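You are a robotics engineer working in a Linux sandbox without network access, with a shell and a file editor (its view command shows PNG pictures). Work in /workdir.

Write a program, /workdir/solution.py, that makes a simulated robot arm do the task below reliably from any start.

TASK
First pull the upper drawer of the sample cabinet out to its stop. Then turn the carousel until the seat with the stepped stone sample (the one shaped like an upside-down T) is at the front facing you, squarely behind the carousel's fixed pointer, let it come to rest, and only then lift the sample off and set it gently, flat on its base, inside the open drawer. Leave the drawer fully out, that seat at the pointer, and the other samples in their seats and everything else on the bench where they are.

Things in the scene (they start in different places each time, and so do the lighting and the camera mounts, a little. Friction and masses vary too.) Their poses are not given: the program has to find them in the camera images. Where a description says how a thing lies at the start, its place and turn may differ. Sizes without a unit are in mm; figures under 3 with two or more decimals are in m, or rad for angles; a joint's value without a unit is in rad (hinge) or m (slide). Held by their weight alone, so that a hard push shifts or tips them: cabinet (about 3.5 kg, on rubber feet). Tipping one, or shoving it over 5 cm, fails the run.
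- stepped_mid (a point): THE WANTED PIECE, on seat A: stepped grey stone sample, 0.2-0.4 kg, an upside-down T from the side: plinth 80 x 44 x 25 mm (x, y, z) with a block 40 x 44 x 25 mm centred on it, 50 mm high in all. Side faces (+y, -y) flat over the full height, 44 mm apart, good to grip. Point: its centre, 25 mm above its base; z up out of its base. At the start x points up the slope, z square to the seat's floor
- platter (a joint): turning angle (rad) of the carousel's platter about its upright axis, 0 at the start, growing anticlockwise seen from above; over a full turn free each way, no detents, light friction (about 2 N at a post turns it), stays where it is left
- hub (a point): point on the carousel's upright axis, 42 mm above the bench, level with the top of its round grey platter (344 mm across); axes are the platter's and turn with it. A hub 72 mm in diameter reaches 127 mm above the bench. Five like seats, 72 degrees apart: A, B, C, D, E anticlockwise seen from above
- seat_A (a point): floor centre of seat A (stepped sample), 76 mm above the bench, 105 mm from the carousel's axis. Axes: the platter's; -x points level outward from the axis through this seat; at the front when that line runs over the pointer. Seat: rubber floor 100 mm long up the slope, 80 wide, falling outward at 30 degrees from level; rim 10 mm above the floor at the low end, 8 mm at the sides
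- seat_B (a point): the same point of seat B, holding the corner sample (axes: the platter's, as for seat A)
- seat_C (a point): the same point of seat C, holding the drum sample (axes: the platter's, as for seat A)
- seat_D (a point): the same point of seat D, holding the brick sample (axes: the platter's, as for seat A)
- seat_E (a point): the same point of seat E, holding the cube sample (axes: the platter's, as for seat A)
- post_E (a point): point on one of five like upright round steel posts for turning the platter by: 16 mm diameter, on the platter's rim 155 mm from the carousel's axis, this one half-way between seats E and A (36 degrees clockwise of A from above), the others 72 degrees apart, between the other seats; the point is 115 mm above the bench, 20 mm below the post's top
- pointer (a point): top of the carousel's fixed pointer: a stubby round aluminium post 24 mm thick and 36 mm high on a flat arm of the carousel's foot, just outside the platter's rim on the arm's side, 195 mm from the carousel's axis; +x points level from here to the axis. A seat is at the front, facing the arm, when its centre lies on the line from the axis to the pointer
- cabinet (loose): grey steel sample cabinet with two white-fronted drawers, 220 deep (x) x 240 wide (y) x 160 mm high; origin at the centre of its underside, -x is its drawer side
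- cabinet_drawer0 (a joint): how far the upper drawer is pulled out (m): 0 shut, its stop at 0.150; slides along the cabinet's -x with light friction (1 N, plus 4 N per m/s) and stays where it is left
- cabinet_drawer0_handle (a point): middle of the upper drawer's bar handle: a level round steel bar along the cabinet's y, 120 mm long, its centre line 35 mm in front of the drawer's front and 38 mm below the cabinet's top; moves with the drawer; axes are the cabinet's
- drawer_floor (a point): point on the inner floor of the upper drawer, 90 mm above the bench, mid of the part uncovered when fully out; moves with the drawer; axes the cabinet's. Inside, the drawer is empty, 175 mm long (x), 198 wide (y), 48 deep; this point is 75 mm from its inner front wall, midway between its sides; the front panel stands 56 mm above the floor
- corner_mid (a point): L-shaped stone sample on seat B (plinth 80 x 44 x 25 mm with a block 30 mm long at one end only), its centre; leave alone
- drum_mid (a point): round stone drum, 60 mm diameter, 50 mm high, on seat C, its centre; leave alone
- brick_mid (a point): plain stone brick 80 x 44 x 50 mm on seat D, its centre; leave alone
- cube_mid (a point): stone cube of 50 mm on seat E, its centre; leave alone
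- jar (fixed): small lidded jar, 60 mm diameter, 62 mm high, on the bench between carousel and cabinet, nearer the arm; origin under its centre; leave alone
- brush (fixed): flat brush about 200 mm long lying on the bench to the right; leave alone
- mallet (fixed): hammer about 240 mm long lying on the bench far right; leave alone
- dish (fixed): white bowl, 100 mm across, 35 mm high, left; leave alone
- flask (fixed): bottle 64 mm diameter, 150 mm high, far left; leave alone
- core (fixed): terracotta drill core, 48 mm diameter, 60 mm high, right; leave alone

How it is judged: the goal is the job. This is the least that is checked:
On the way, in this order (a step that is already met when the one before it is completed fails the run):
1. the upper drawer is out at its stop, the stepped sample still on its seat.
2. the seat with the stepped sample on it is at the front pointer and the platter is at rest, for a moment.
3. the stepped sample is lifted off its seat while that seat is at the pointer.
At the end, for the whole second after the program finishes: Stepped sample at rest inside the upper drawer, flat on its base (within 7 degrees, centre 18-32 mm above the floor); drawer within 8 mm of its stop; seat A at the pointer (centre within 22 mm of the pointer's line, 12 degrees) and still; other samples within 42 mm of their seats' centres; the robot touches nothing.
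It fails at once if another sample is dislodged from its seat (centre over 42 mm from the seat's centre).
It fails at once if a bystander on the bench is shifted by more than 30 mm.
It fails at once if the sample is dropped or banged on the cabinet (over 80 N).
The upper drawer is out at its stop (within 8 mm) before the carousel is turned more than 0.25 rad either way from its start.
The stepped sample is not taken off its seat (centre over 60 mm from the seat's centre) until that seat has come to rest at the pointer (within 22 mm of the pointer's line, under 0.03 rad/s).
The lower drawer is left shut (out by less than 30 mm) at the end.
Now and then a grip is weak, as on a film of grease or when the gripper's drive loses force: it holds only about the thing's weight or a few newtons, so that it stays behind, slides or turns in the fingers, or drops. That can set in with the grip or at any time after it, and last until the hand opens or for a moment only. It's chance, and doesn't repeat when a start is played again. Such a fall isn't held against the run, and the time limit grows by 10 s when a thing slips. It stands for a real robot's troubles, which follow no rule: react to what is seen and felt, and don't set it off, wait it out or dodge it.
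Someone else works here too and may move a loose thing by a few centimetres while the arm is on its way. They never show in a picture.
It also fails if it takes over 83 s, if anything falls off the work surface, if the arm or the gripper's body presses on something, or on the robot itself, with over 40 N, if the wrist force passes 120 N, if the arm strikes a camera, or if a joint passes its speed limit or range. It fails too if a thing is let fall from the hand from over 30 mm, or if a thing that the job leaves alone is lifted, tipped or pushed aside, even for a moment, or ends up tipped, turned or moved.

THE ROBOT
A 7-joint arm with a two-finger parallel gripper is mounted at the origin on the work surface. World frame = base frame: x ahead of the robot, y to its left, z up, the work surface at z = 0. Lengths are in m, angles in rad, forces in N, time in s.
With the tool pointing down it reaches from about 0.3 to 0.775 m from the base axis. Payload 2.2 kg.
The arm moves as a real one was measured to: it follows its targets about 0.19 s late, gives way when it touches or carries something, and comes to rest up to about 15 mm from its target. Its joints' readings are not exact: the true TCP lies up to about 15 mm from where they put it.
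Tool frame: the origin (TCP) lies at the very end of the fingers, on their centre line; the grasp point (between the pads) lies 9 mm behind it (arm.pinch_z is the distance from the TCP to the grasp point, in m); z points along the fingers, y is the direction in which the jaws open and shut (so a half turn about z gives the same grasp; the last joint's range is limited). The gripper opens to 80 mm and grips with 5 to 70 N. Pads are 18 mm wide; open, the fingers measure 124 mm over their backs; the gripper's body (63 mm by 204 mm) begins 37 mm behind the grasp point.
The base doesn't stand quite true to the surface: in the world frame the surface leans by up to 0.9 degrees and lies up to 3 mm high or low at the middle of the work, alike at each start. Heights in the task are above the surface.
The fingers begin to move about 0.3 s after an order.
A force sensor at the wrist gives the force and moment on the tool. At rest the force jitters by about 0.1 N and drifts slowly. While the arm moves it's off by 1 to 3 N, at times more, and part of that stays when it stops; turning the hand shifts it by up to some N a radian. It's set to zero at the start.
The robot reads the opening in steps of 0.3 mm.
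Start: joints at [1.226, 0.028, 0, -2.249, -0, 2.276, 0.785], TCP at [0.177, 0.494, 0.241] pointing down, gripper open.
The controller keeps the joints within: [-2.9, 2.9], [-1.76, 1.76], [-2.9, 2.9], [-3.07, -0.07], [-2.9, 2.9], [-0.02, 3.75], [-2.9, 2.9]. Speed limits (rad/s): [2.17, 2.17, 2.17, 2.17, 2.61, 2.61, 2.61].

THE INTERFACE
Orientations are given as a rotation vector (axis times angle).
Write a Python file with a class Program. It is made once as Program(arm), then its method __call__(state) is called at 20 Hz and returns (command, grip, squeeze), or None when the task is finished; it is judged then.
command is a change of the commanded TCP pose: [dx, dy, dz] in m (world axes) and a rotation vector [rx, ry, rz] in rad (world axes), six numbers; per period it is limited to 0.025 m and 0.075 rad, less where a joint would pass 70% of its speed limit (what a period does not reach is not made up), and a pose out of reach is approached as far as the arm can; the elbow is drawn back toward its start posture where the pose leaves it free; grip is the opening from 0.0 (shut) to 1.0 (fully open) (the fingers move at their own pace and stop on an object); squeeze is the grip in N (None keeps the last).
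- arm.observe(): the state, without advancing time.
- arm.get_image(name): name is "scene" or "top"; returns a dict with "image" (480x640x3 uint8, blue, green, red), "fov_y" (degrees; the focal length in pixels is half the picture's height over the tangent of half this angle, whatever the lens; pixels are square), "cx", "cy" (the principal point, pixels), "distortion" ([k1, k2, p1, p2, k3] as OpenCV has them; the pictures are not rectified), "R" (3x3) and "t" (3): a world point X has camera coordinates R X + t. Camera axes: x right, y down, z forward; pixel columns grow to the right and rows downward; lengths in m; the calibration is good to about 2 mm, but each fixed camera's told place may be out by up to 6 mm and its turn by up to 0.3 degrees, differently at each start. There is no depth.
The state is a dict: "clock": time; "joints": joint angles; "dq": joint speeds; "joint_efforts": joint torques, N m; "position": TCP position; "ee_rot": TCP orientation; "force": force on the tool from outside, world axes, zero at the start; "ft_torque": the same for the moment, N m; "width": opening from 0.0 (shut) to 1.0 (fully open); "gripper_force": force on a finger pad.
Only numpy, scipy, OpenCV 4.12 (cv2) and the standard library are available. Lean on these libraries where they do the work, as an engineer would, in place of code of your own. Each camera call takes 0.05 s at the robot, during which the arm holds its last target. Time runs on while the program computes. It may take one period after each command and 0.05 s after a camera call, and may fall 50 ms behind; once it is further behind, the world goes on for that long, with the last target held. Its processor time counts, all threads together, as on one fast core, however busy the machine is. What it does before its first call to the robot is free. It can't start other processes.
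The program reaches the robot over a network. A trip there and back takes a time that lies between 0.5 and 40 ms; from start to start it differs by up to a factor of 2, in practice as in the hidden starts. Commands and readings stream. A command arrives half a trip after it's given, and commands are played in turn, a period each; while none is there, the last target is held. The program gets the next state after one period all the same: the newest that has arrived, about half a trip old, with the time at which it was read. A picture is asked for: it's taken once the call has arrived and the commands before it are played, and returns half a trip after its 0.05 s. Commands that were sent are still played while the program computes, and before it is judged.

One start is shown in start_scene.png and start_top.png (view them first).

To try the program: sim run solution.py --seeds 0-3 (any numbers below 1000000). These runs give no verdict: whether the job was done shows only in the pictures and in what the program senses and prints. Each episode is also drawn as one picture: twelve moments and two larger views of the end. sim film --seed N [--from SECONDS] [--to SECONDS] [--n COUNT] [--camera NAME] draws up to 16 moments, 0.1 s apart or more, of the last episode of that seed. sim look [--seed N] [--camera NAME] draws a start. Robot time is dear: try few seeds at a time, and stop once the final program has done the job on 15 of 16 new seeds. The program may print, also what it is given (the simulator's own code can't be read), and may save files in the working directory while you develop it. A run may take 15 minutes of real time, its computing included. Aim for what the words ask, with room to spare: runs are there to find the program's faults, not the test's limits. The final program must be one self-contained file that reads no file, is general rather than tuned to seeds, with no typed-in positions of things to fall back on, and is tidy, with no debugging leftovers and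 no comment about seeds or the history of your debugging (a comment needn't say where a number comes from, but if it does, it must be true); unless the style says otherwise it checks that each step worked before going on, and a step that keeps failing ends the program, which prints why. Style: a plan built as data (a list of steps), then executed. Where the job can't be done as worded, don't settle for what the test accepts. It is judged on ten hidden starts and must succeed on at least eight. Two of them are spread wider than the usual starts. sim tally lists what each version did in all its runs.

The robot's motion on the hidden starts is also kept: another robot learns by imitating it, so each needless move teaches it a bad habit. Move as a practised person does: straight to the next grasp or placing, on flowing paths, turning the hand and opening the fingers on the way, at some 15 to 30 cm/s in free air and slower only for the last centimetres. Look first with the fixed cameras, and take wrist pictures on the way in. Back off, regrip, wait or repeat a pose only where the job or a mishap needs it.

View /workdir/start_scene.png

View /workdir/start_top.png

```bash
cd /workdir; ls -la; sim --help; sim run --help; sim look --help; sim film --help; nproc; python3 -c "import sys,cv2,scipy,numpy;print(sys.version,cv2.__version__,scipy.__version__,numpy.__version__)"; python3 -c "import matplotlib"
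```

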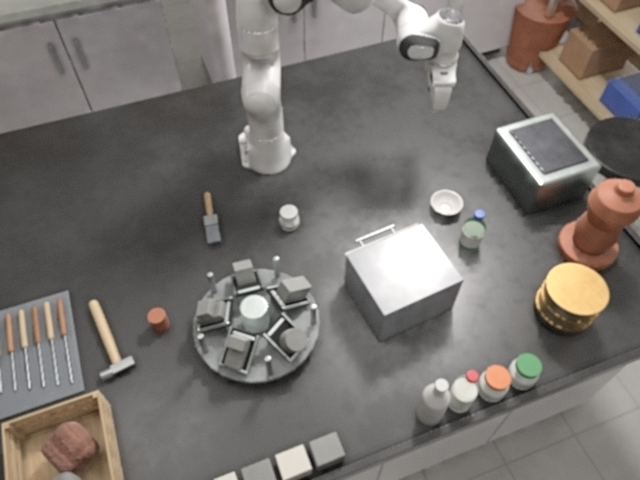

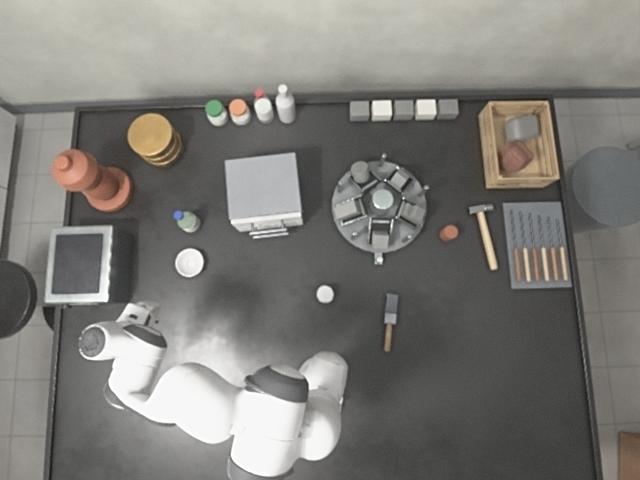

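```text
total 772
drwxr-xr-x  3 agent agent   4096 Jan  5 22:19 .
drwxr-xr-x 23 root  root    4096 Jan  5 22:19 ..
drwxr-xr-x  2 agent agent   4096 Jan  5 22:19 pics
-rw-r--r--  1 agent agent 392520 Jan  1  1970 start_scene.png
-rw-r--r--  1 agent agent 384612 Jan  1  1970 start_top.png
usage: sim [-h] {run,look,film,tally} ...

positional arguments:
  {run,look,film,tally}

options:
  -h, --help            show this help message and exit
usage: sim run [-h] [--seeds SEEDS] [--film] program

positional arguments:
  program

options:
  -h, --help     show this help message and exit
  --seeds SEEDS
  --film
usage: sim look [-h] [--seed SEED] [--camera CAMERA]

options:
  -h, --help       show this help message and exit
  --seed SEED
  --camera CAMERA
usage: sim film [-h] [--seed SEED] [--from START] [--to STOP] [--n N]
                [--camera CAMERA]

options:
  -h, --help       show this help message and exit
  --seed SEED
  --from START
  --to STOP
  --n N
  --camera CAMERA
4
3.13.15 (main, Aug  5 2026, 12:25:43) [GCC 15.3.0] 4.12.0 1.16.1 2.3.5
Traceback (most recent call last):
  File "<string>", line 1, in <module>
    import matplotlib
ModuleNotFoundError: No module named 'matplotlib'
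```

```bash
cd /workdir; mkdir -p data dev; cat > dev/cap.py <<'E'
import pickle, os, time, numpy as np
class Program:
    def __init__(s, arm):
        s.arm=arm
    def __call__(s, st):
        d={'state':st}
        for n in ('scene','top'):
            d[n]=[s.arm.get_image(n) for _ in range(3)]
        k=len([f for f in os.listdir('/workdir/data') if f.startswith('cap')])
        fn='/workdir/data/cap_%d.pkl'%(int(d['top'][0]['image'].sum())%1000000)
        pickle.dump(d,open(fn,'wb'))
        print(fn); print(st, s.arm.pinch_z, [a for a in dir(s.arm) if a[0]!='_'])
        for n in ('scene','top'):
            print({k:v for k,v in d[n][0].items() if k!='image'})
        return None
E
time sim run dev/cap.py --seeds 0-1; ls pics data
```

```text
seed 0: ran (1.67 s)
  peaks (forces smoothed over 0.04 s; joint_speed as a share of its limit): {'wrist_N': 0.04, 'joint_speed': 0.0}
  printed:
    /workdir/data/cap_194883.pkl
    {'clock': 0.0, 'joints': array([ 1.22589628e+00,  2.66386844e-02, -1.25644305e-03, -2.24812709e+00,
           -4.53276125e-07,  2.27646458e+00,  7.85406434e-01]), 'dq': array([-0.00283385, -0.00057085, -0.00203236,  0.0005506 ,  0.00170819,
            0.0044246 ,  0.0005323 ]), 'joint_efforts': array([-2.98819742e-04, -2.87719743e+01,  1.08143800e-01,  2.07150911e+01,
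            4.68880273e-01,  2.21154853e+00, -5.46972039e-02]), 'position': array([0.17825375, 0.4942088 , 0.24198483]), 'ee_rot': array([-2.57004885e+00, -1.80512825e+00, -2.21354004e-03]), 'force': array([0., 0., 0.]), 'ft_torque': array([-0.00190081, -0.00122952, -0.00285913]), 'gripper_force': 0.0, 'width': 0.9994285714285716} 0.0088 ['PlanningError', 'get_image', 'observe', 'pinch_z']
    {'fov_y': 44.75518971086462, 'cx': 319.89993508324943, 'cy': 244.46438831193197, 'distortion': array([0.02783376, 0.        , 0.        , 0.        , 0.        ]), 'R': array([[ 0.36591806,  0.93064593, -0.00145436],
           [ 0.76292071, -0.30086488, -0.57221701],
           [-0.532969  ,  0.20827498, -0.82010095]]), 't': array([-0.17229561, -0.2972033 ,  1.99681247])}
    {'fov_y': 64.68487464851145, 'cx': 317.6105537333958, 'cy': 244.1710917253739, 'distortion': array([-0.03082752,  0.        ,  0.        ,  0.        ,  0.        ]), 'R': array([[-0.00728257, -0.99996402,  0.00434967],
           [-0.98561352,  0.00644341, -0.16889187],
           [ 0.16885777, -0.00551706, -0.98562499]]), 't': array([-0.01072294,  0.48428588,  1.31488103])}
seed 1: ran (1.68 s)
  peaks (forces smoothed over 0.04 s; joint_speed as a share of its limit): {'wrist_N': 0.04, 'joint_speed': 0.0}
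  printed:
    /workdir/data/cap_228414.pkl
    {'clock': 0.0, 'joints': array([ 1.22590036e+00,  2.66424200e-02, -1.26212763e-03, -2.24813115e+00,
            6.98192765e-07,  2.27647536e+00,  7.85398377e-01]), 'dq': array([-0.00241899,  0.00048277,  0.00338038,  0.00300493,  0.00206431,
            0.00227111,  0.0013451 ]), 'joint_efforts': array([ 8.74873631e-04, -2.87632409e+01,  1.12342261e-01,  2.07254872e+01,
            4.76659869e-01,  2.21490276e+00, -5.48339454e-02]), 'position': array([0.17825456, 0.49420891, 0.24198206]), 'ee_rot': array([-2.57004182e+00, -1.80513426e+00, -2.21673568e-03]), 'force': array([0., 0., 0.]), 'ft_torque': array([ 0.00282141, -0.00645526,  0.00190986]), 'gripper_force': 0.0, 'width': 0.9994285714285716} 0.0088 ['PlanningError', 'get_image', 'observe', 'pinch_z']
    {'fov_y': 44.75518971086462, 'cx': 319.89993508324943, 'cy': 244.46438831193197, 'distortion': array([0.02783376, 0.        , 0.        , 0.        , 0.        ]), 'R': array([[ 0.3885966 ,  0.92140674,  0.0015194 ],
           [ 0.74780693, -0.31441789, -0.58474455],
           [-0.53830984,  0.22836596, -0.81121606]]), 't': array([-0.19164278, -0.29411017,  1.97312803])}
    {'fov_y': 64.68487464851145, 'cx': 317.6105537333958, 'cy': 244.1710917253739, 'distortion': array([-0.03082752,  0.        ,  0.        ,  0.        ,  0.        ]), 'R': array([[-0.01987896, -0.99980073, -0.00182358],
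           [-0.98417927,  0.01988948, -0.17605561],
           [ 0.1760568 , -0.00170508, -0.98437853]]), 't': array([0.01132623, 0.48030024, 1.33524079])}
2 run
data:
cap_194883.pkl
cap_228414.pkl

pics:

real	0m3.550s
user	0m0.029s
sys	0m0.000s
```

```bash
cd /workdir; mv data/cap_194883.pkl data/s0.pkl; mv data/cap_228414.pkl data/s1.pkl
sed -i 's/^        print(fn).*/        print(fn)/; /print({k/d' dev/cap.py; python3 - <<'E'
s=open('dev/cap.py').read().replace("        print(fn)\n        for n in ('scene','top'):\n","        print(fn)\n")
open('dev/cap.py','w').write(s)
E
sim run dev/cap.py --seeds 2-11 > /tmp/o; i=2; for f in $(grep -o '/workdir/data/cap.*' /tmp/o); do mv $f data/s$i.pkl; i=$((i+1)); done; ls data pics; sim look --seed 0; sim look --seed 0 --camera foo
cat > dev/v.py <<'E'
import pickle,numpy as np,cv2
def load(i): return pickle.load(open(f'/workdir/data/s{i}.pkl','rb'))
def proj(c,X):
    f=240/np.tan(np.radians(c['fov_y'])/2)
    K=np.array([[f,0,c['cx']],[0,f,c['cy']],[0,0,1]])
    return cv2.projectPoints(np.array(X,float).reshape(-1,3),cv2.Rodrigues(c['R'])[0],c['t'],K,c['distortion'])[0].reshape(-1,2)
def grid(ims,n):
    while len(ims)%n: ims.append(ims[0]*0)
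    return np.vstack([np.hstack(ims[i:i+n]) for i in range(0,len(ims),n)])
if __name__=='__main__':
  for n in ('top','scene'):
    cv2.imwrite(f'/tmp/{n}.png',grid([load(i)[n][0]['image'] for i in range(12)],3))
E
python3 dev/v.py
```

View /tmp/top.png

View /tmp/scene.png

```text
data:
s0.pkl
s1.pkl
s10.pkl
s11.pkl
s2.pkl
s3.pkl
s4.pkl
s5.pkl
s6.pkl
s7.pkl
s8.pkl
s9.pkl

pics:
picture: /workdir/pics/look_1.png
refused: cameras: scene, top
```

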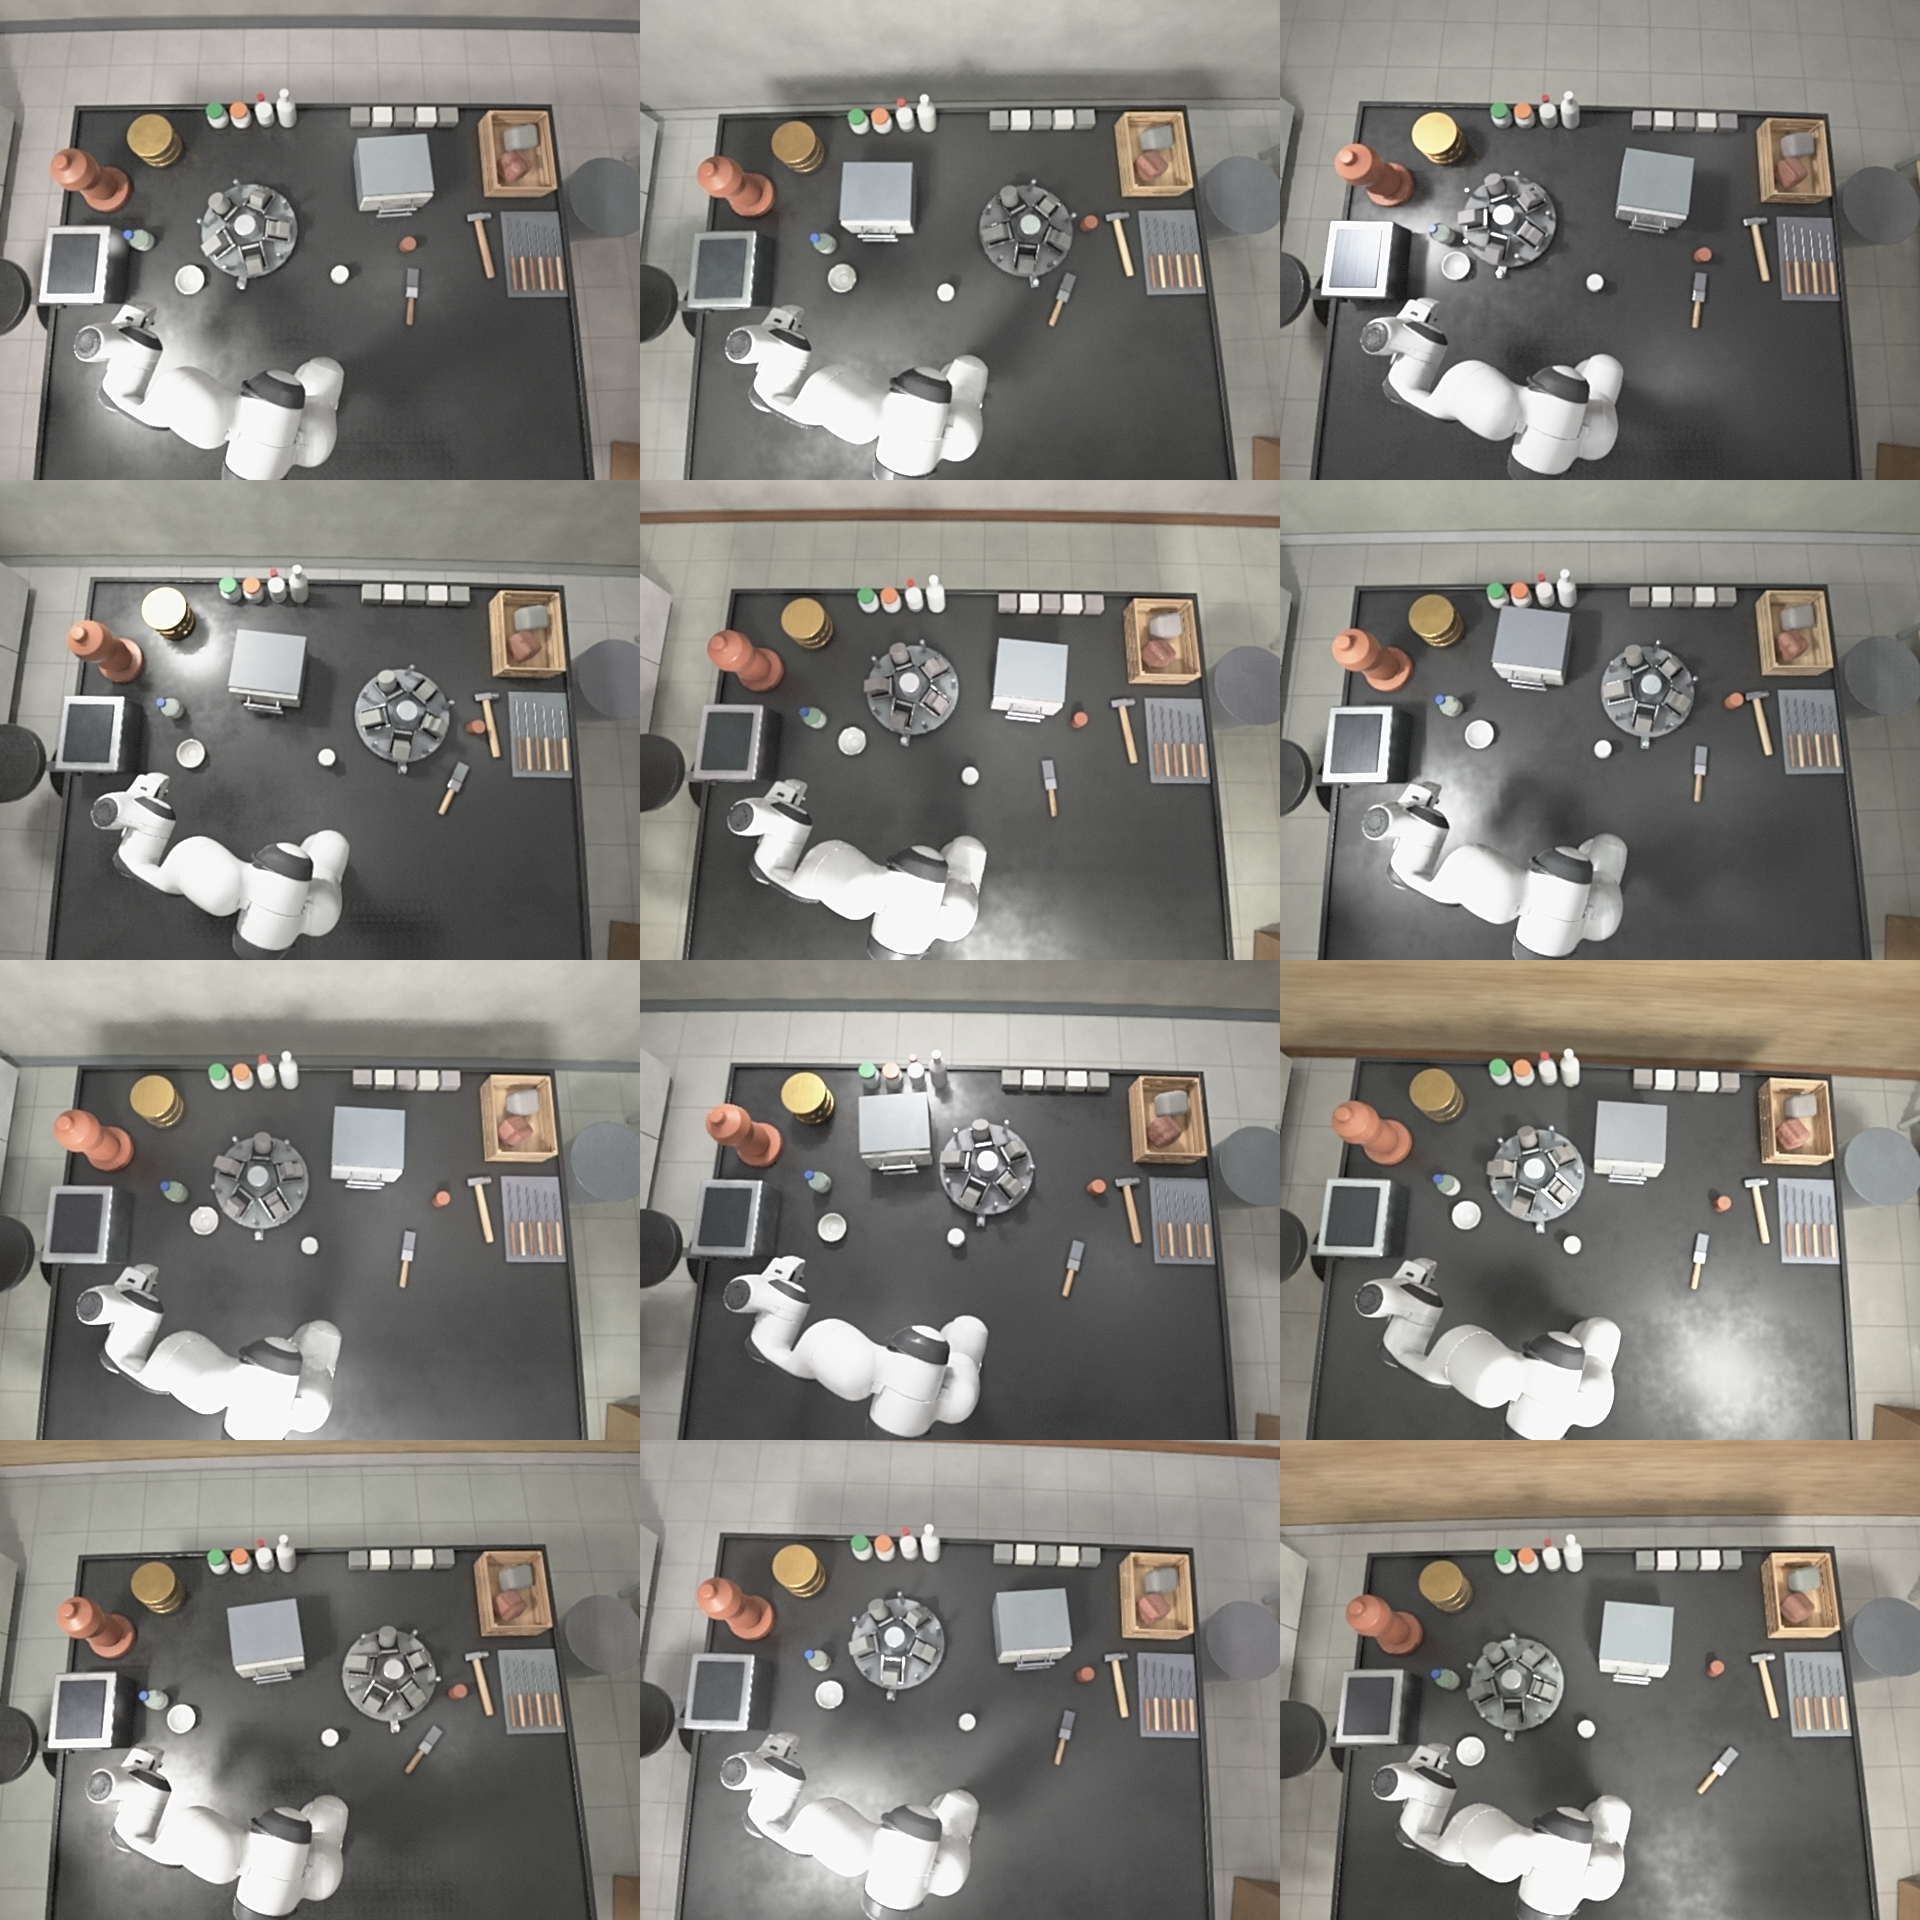

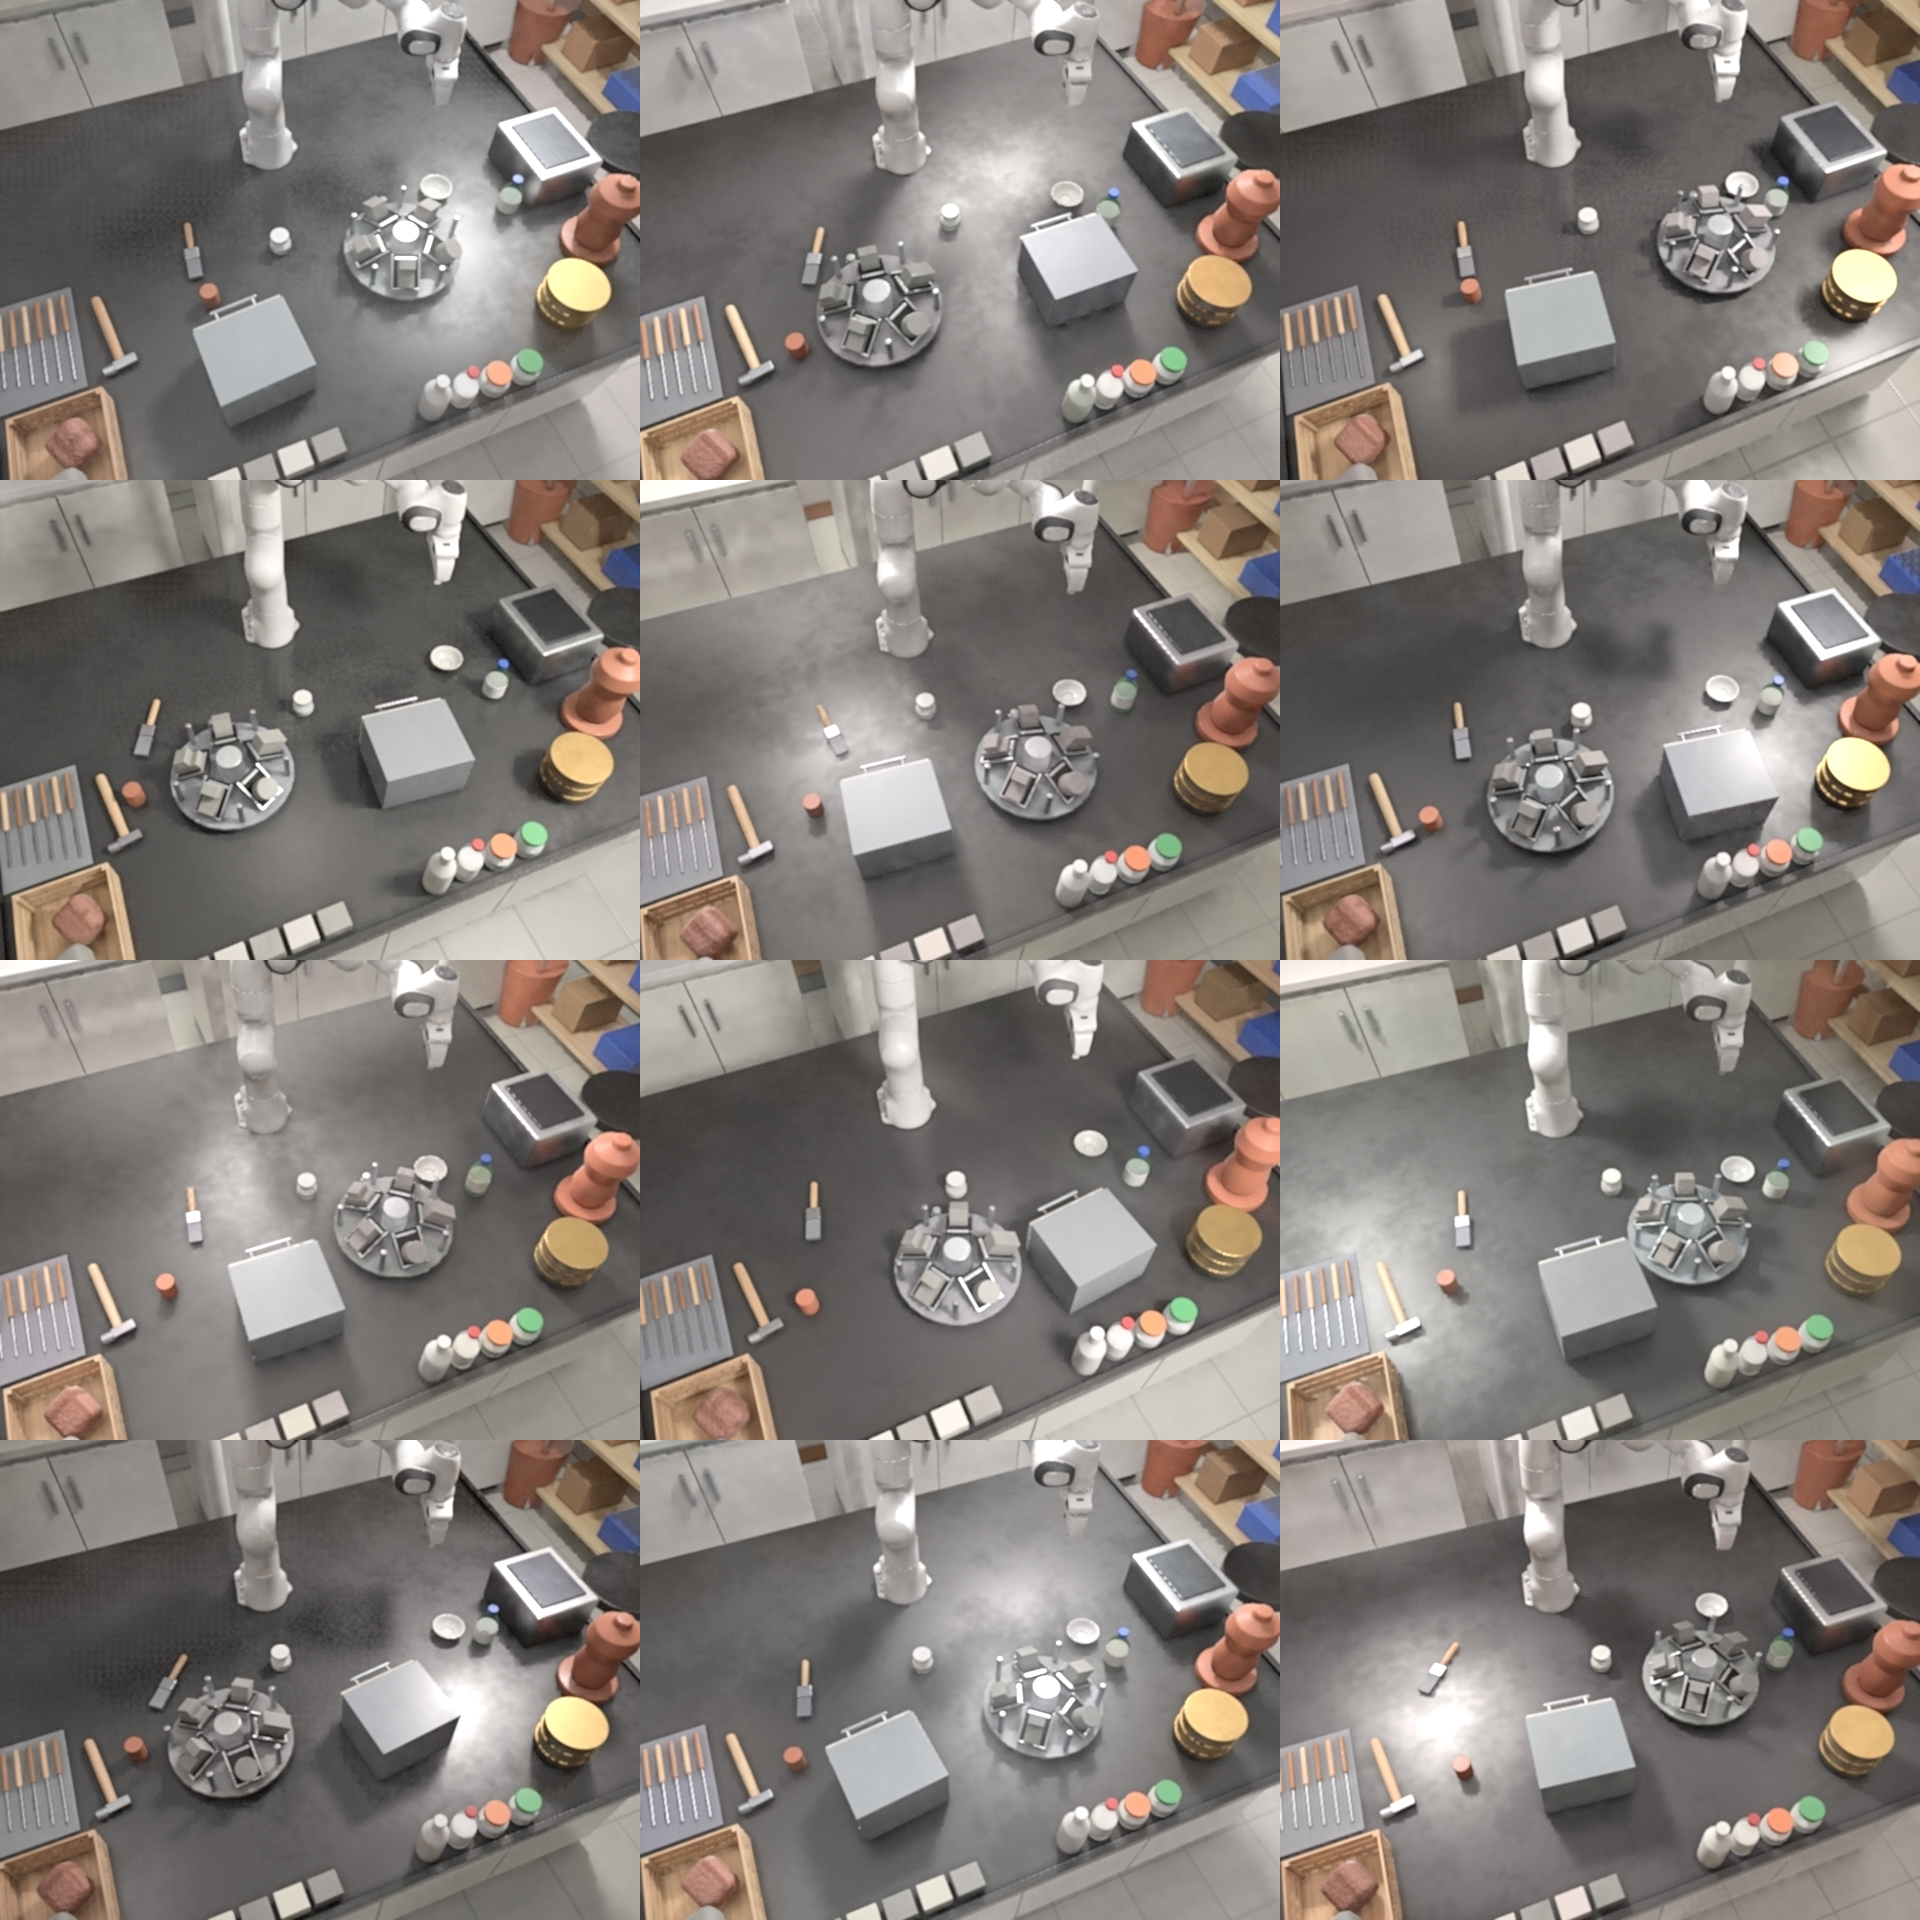

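```bash
cd /workdir; cat > dev/z.py <<'E'
from v import *
def crop(i,n,u,v,r=75,s=6):
    im=np.mean([c['image'] for c in load(i)[n]],0).astype(np.uint8)
    return cv2.resize(im[v-r:v+r,u-r:u+r],None,fx=s,fy=s,interpolation=cv2.INTER_CUBIC)
cv2.imwrite('/tmp/a.png',grid([crop(1,'top',386,232),crop(1,'scene',240,305),crop(1,'top',238,200),crop(1,'scene',437,265)],2))
cv2.imwrite('/tmp/b.png',grid([crop(0,'top',248,232),crop(0,'scene',403,245),crop(0,'top',130,330),crop(0,'scene',437,75)],2))
for n in('top','scene'):
  d=load(0)[n]; print(np.std(d[0]['image'].astype(float)-d[1]['image'])/1.41, -d[0]['R'].T@d[0]['t'])
E
python3 dev/z.py
```

View /tmp/a.png

View /tmp/b.png

```text
1.8724867750912837 [ 0.25521274 -0.00658873  1.37781818]
1.4210287660399143 [ 1.35402778 -0.3449579   1.46727245]
```

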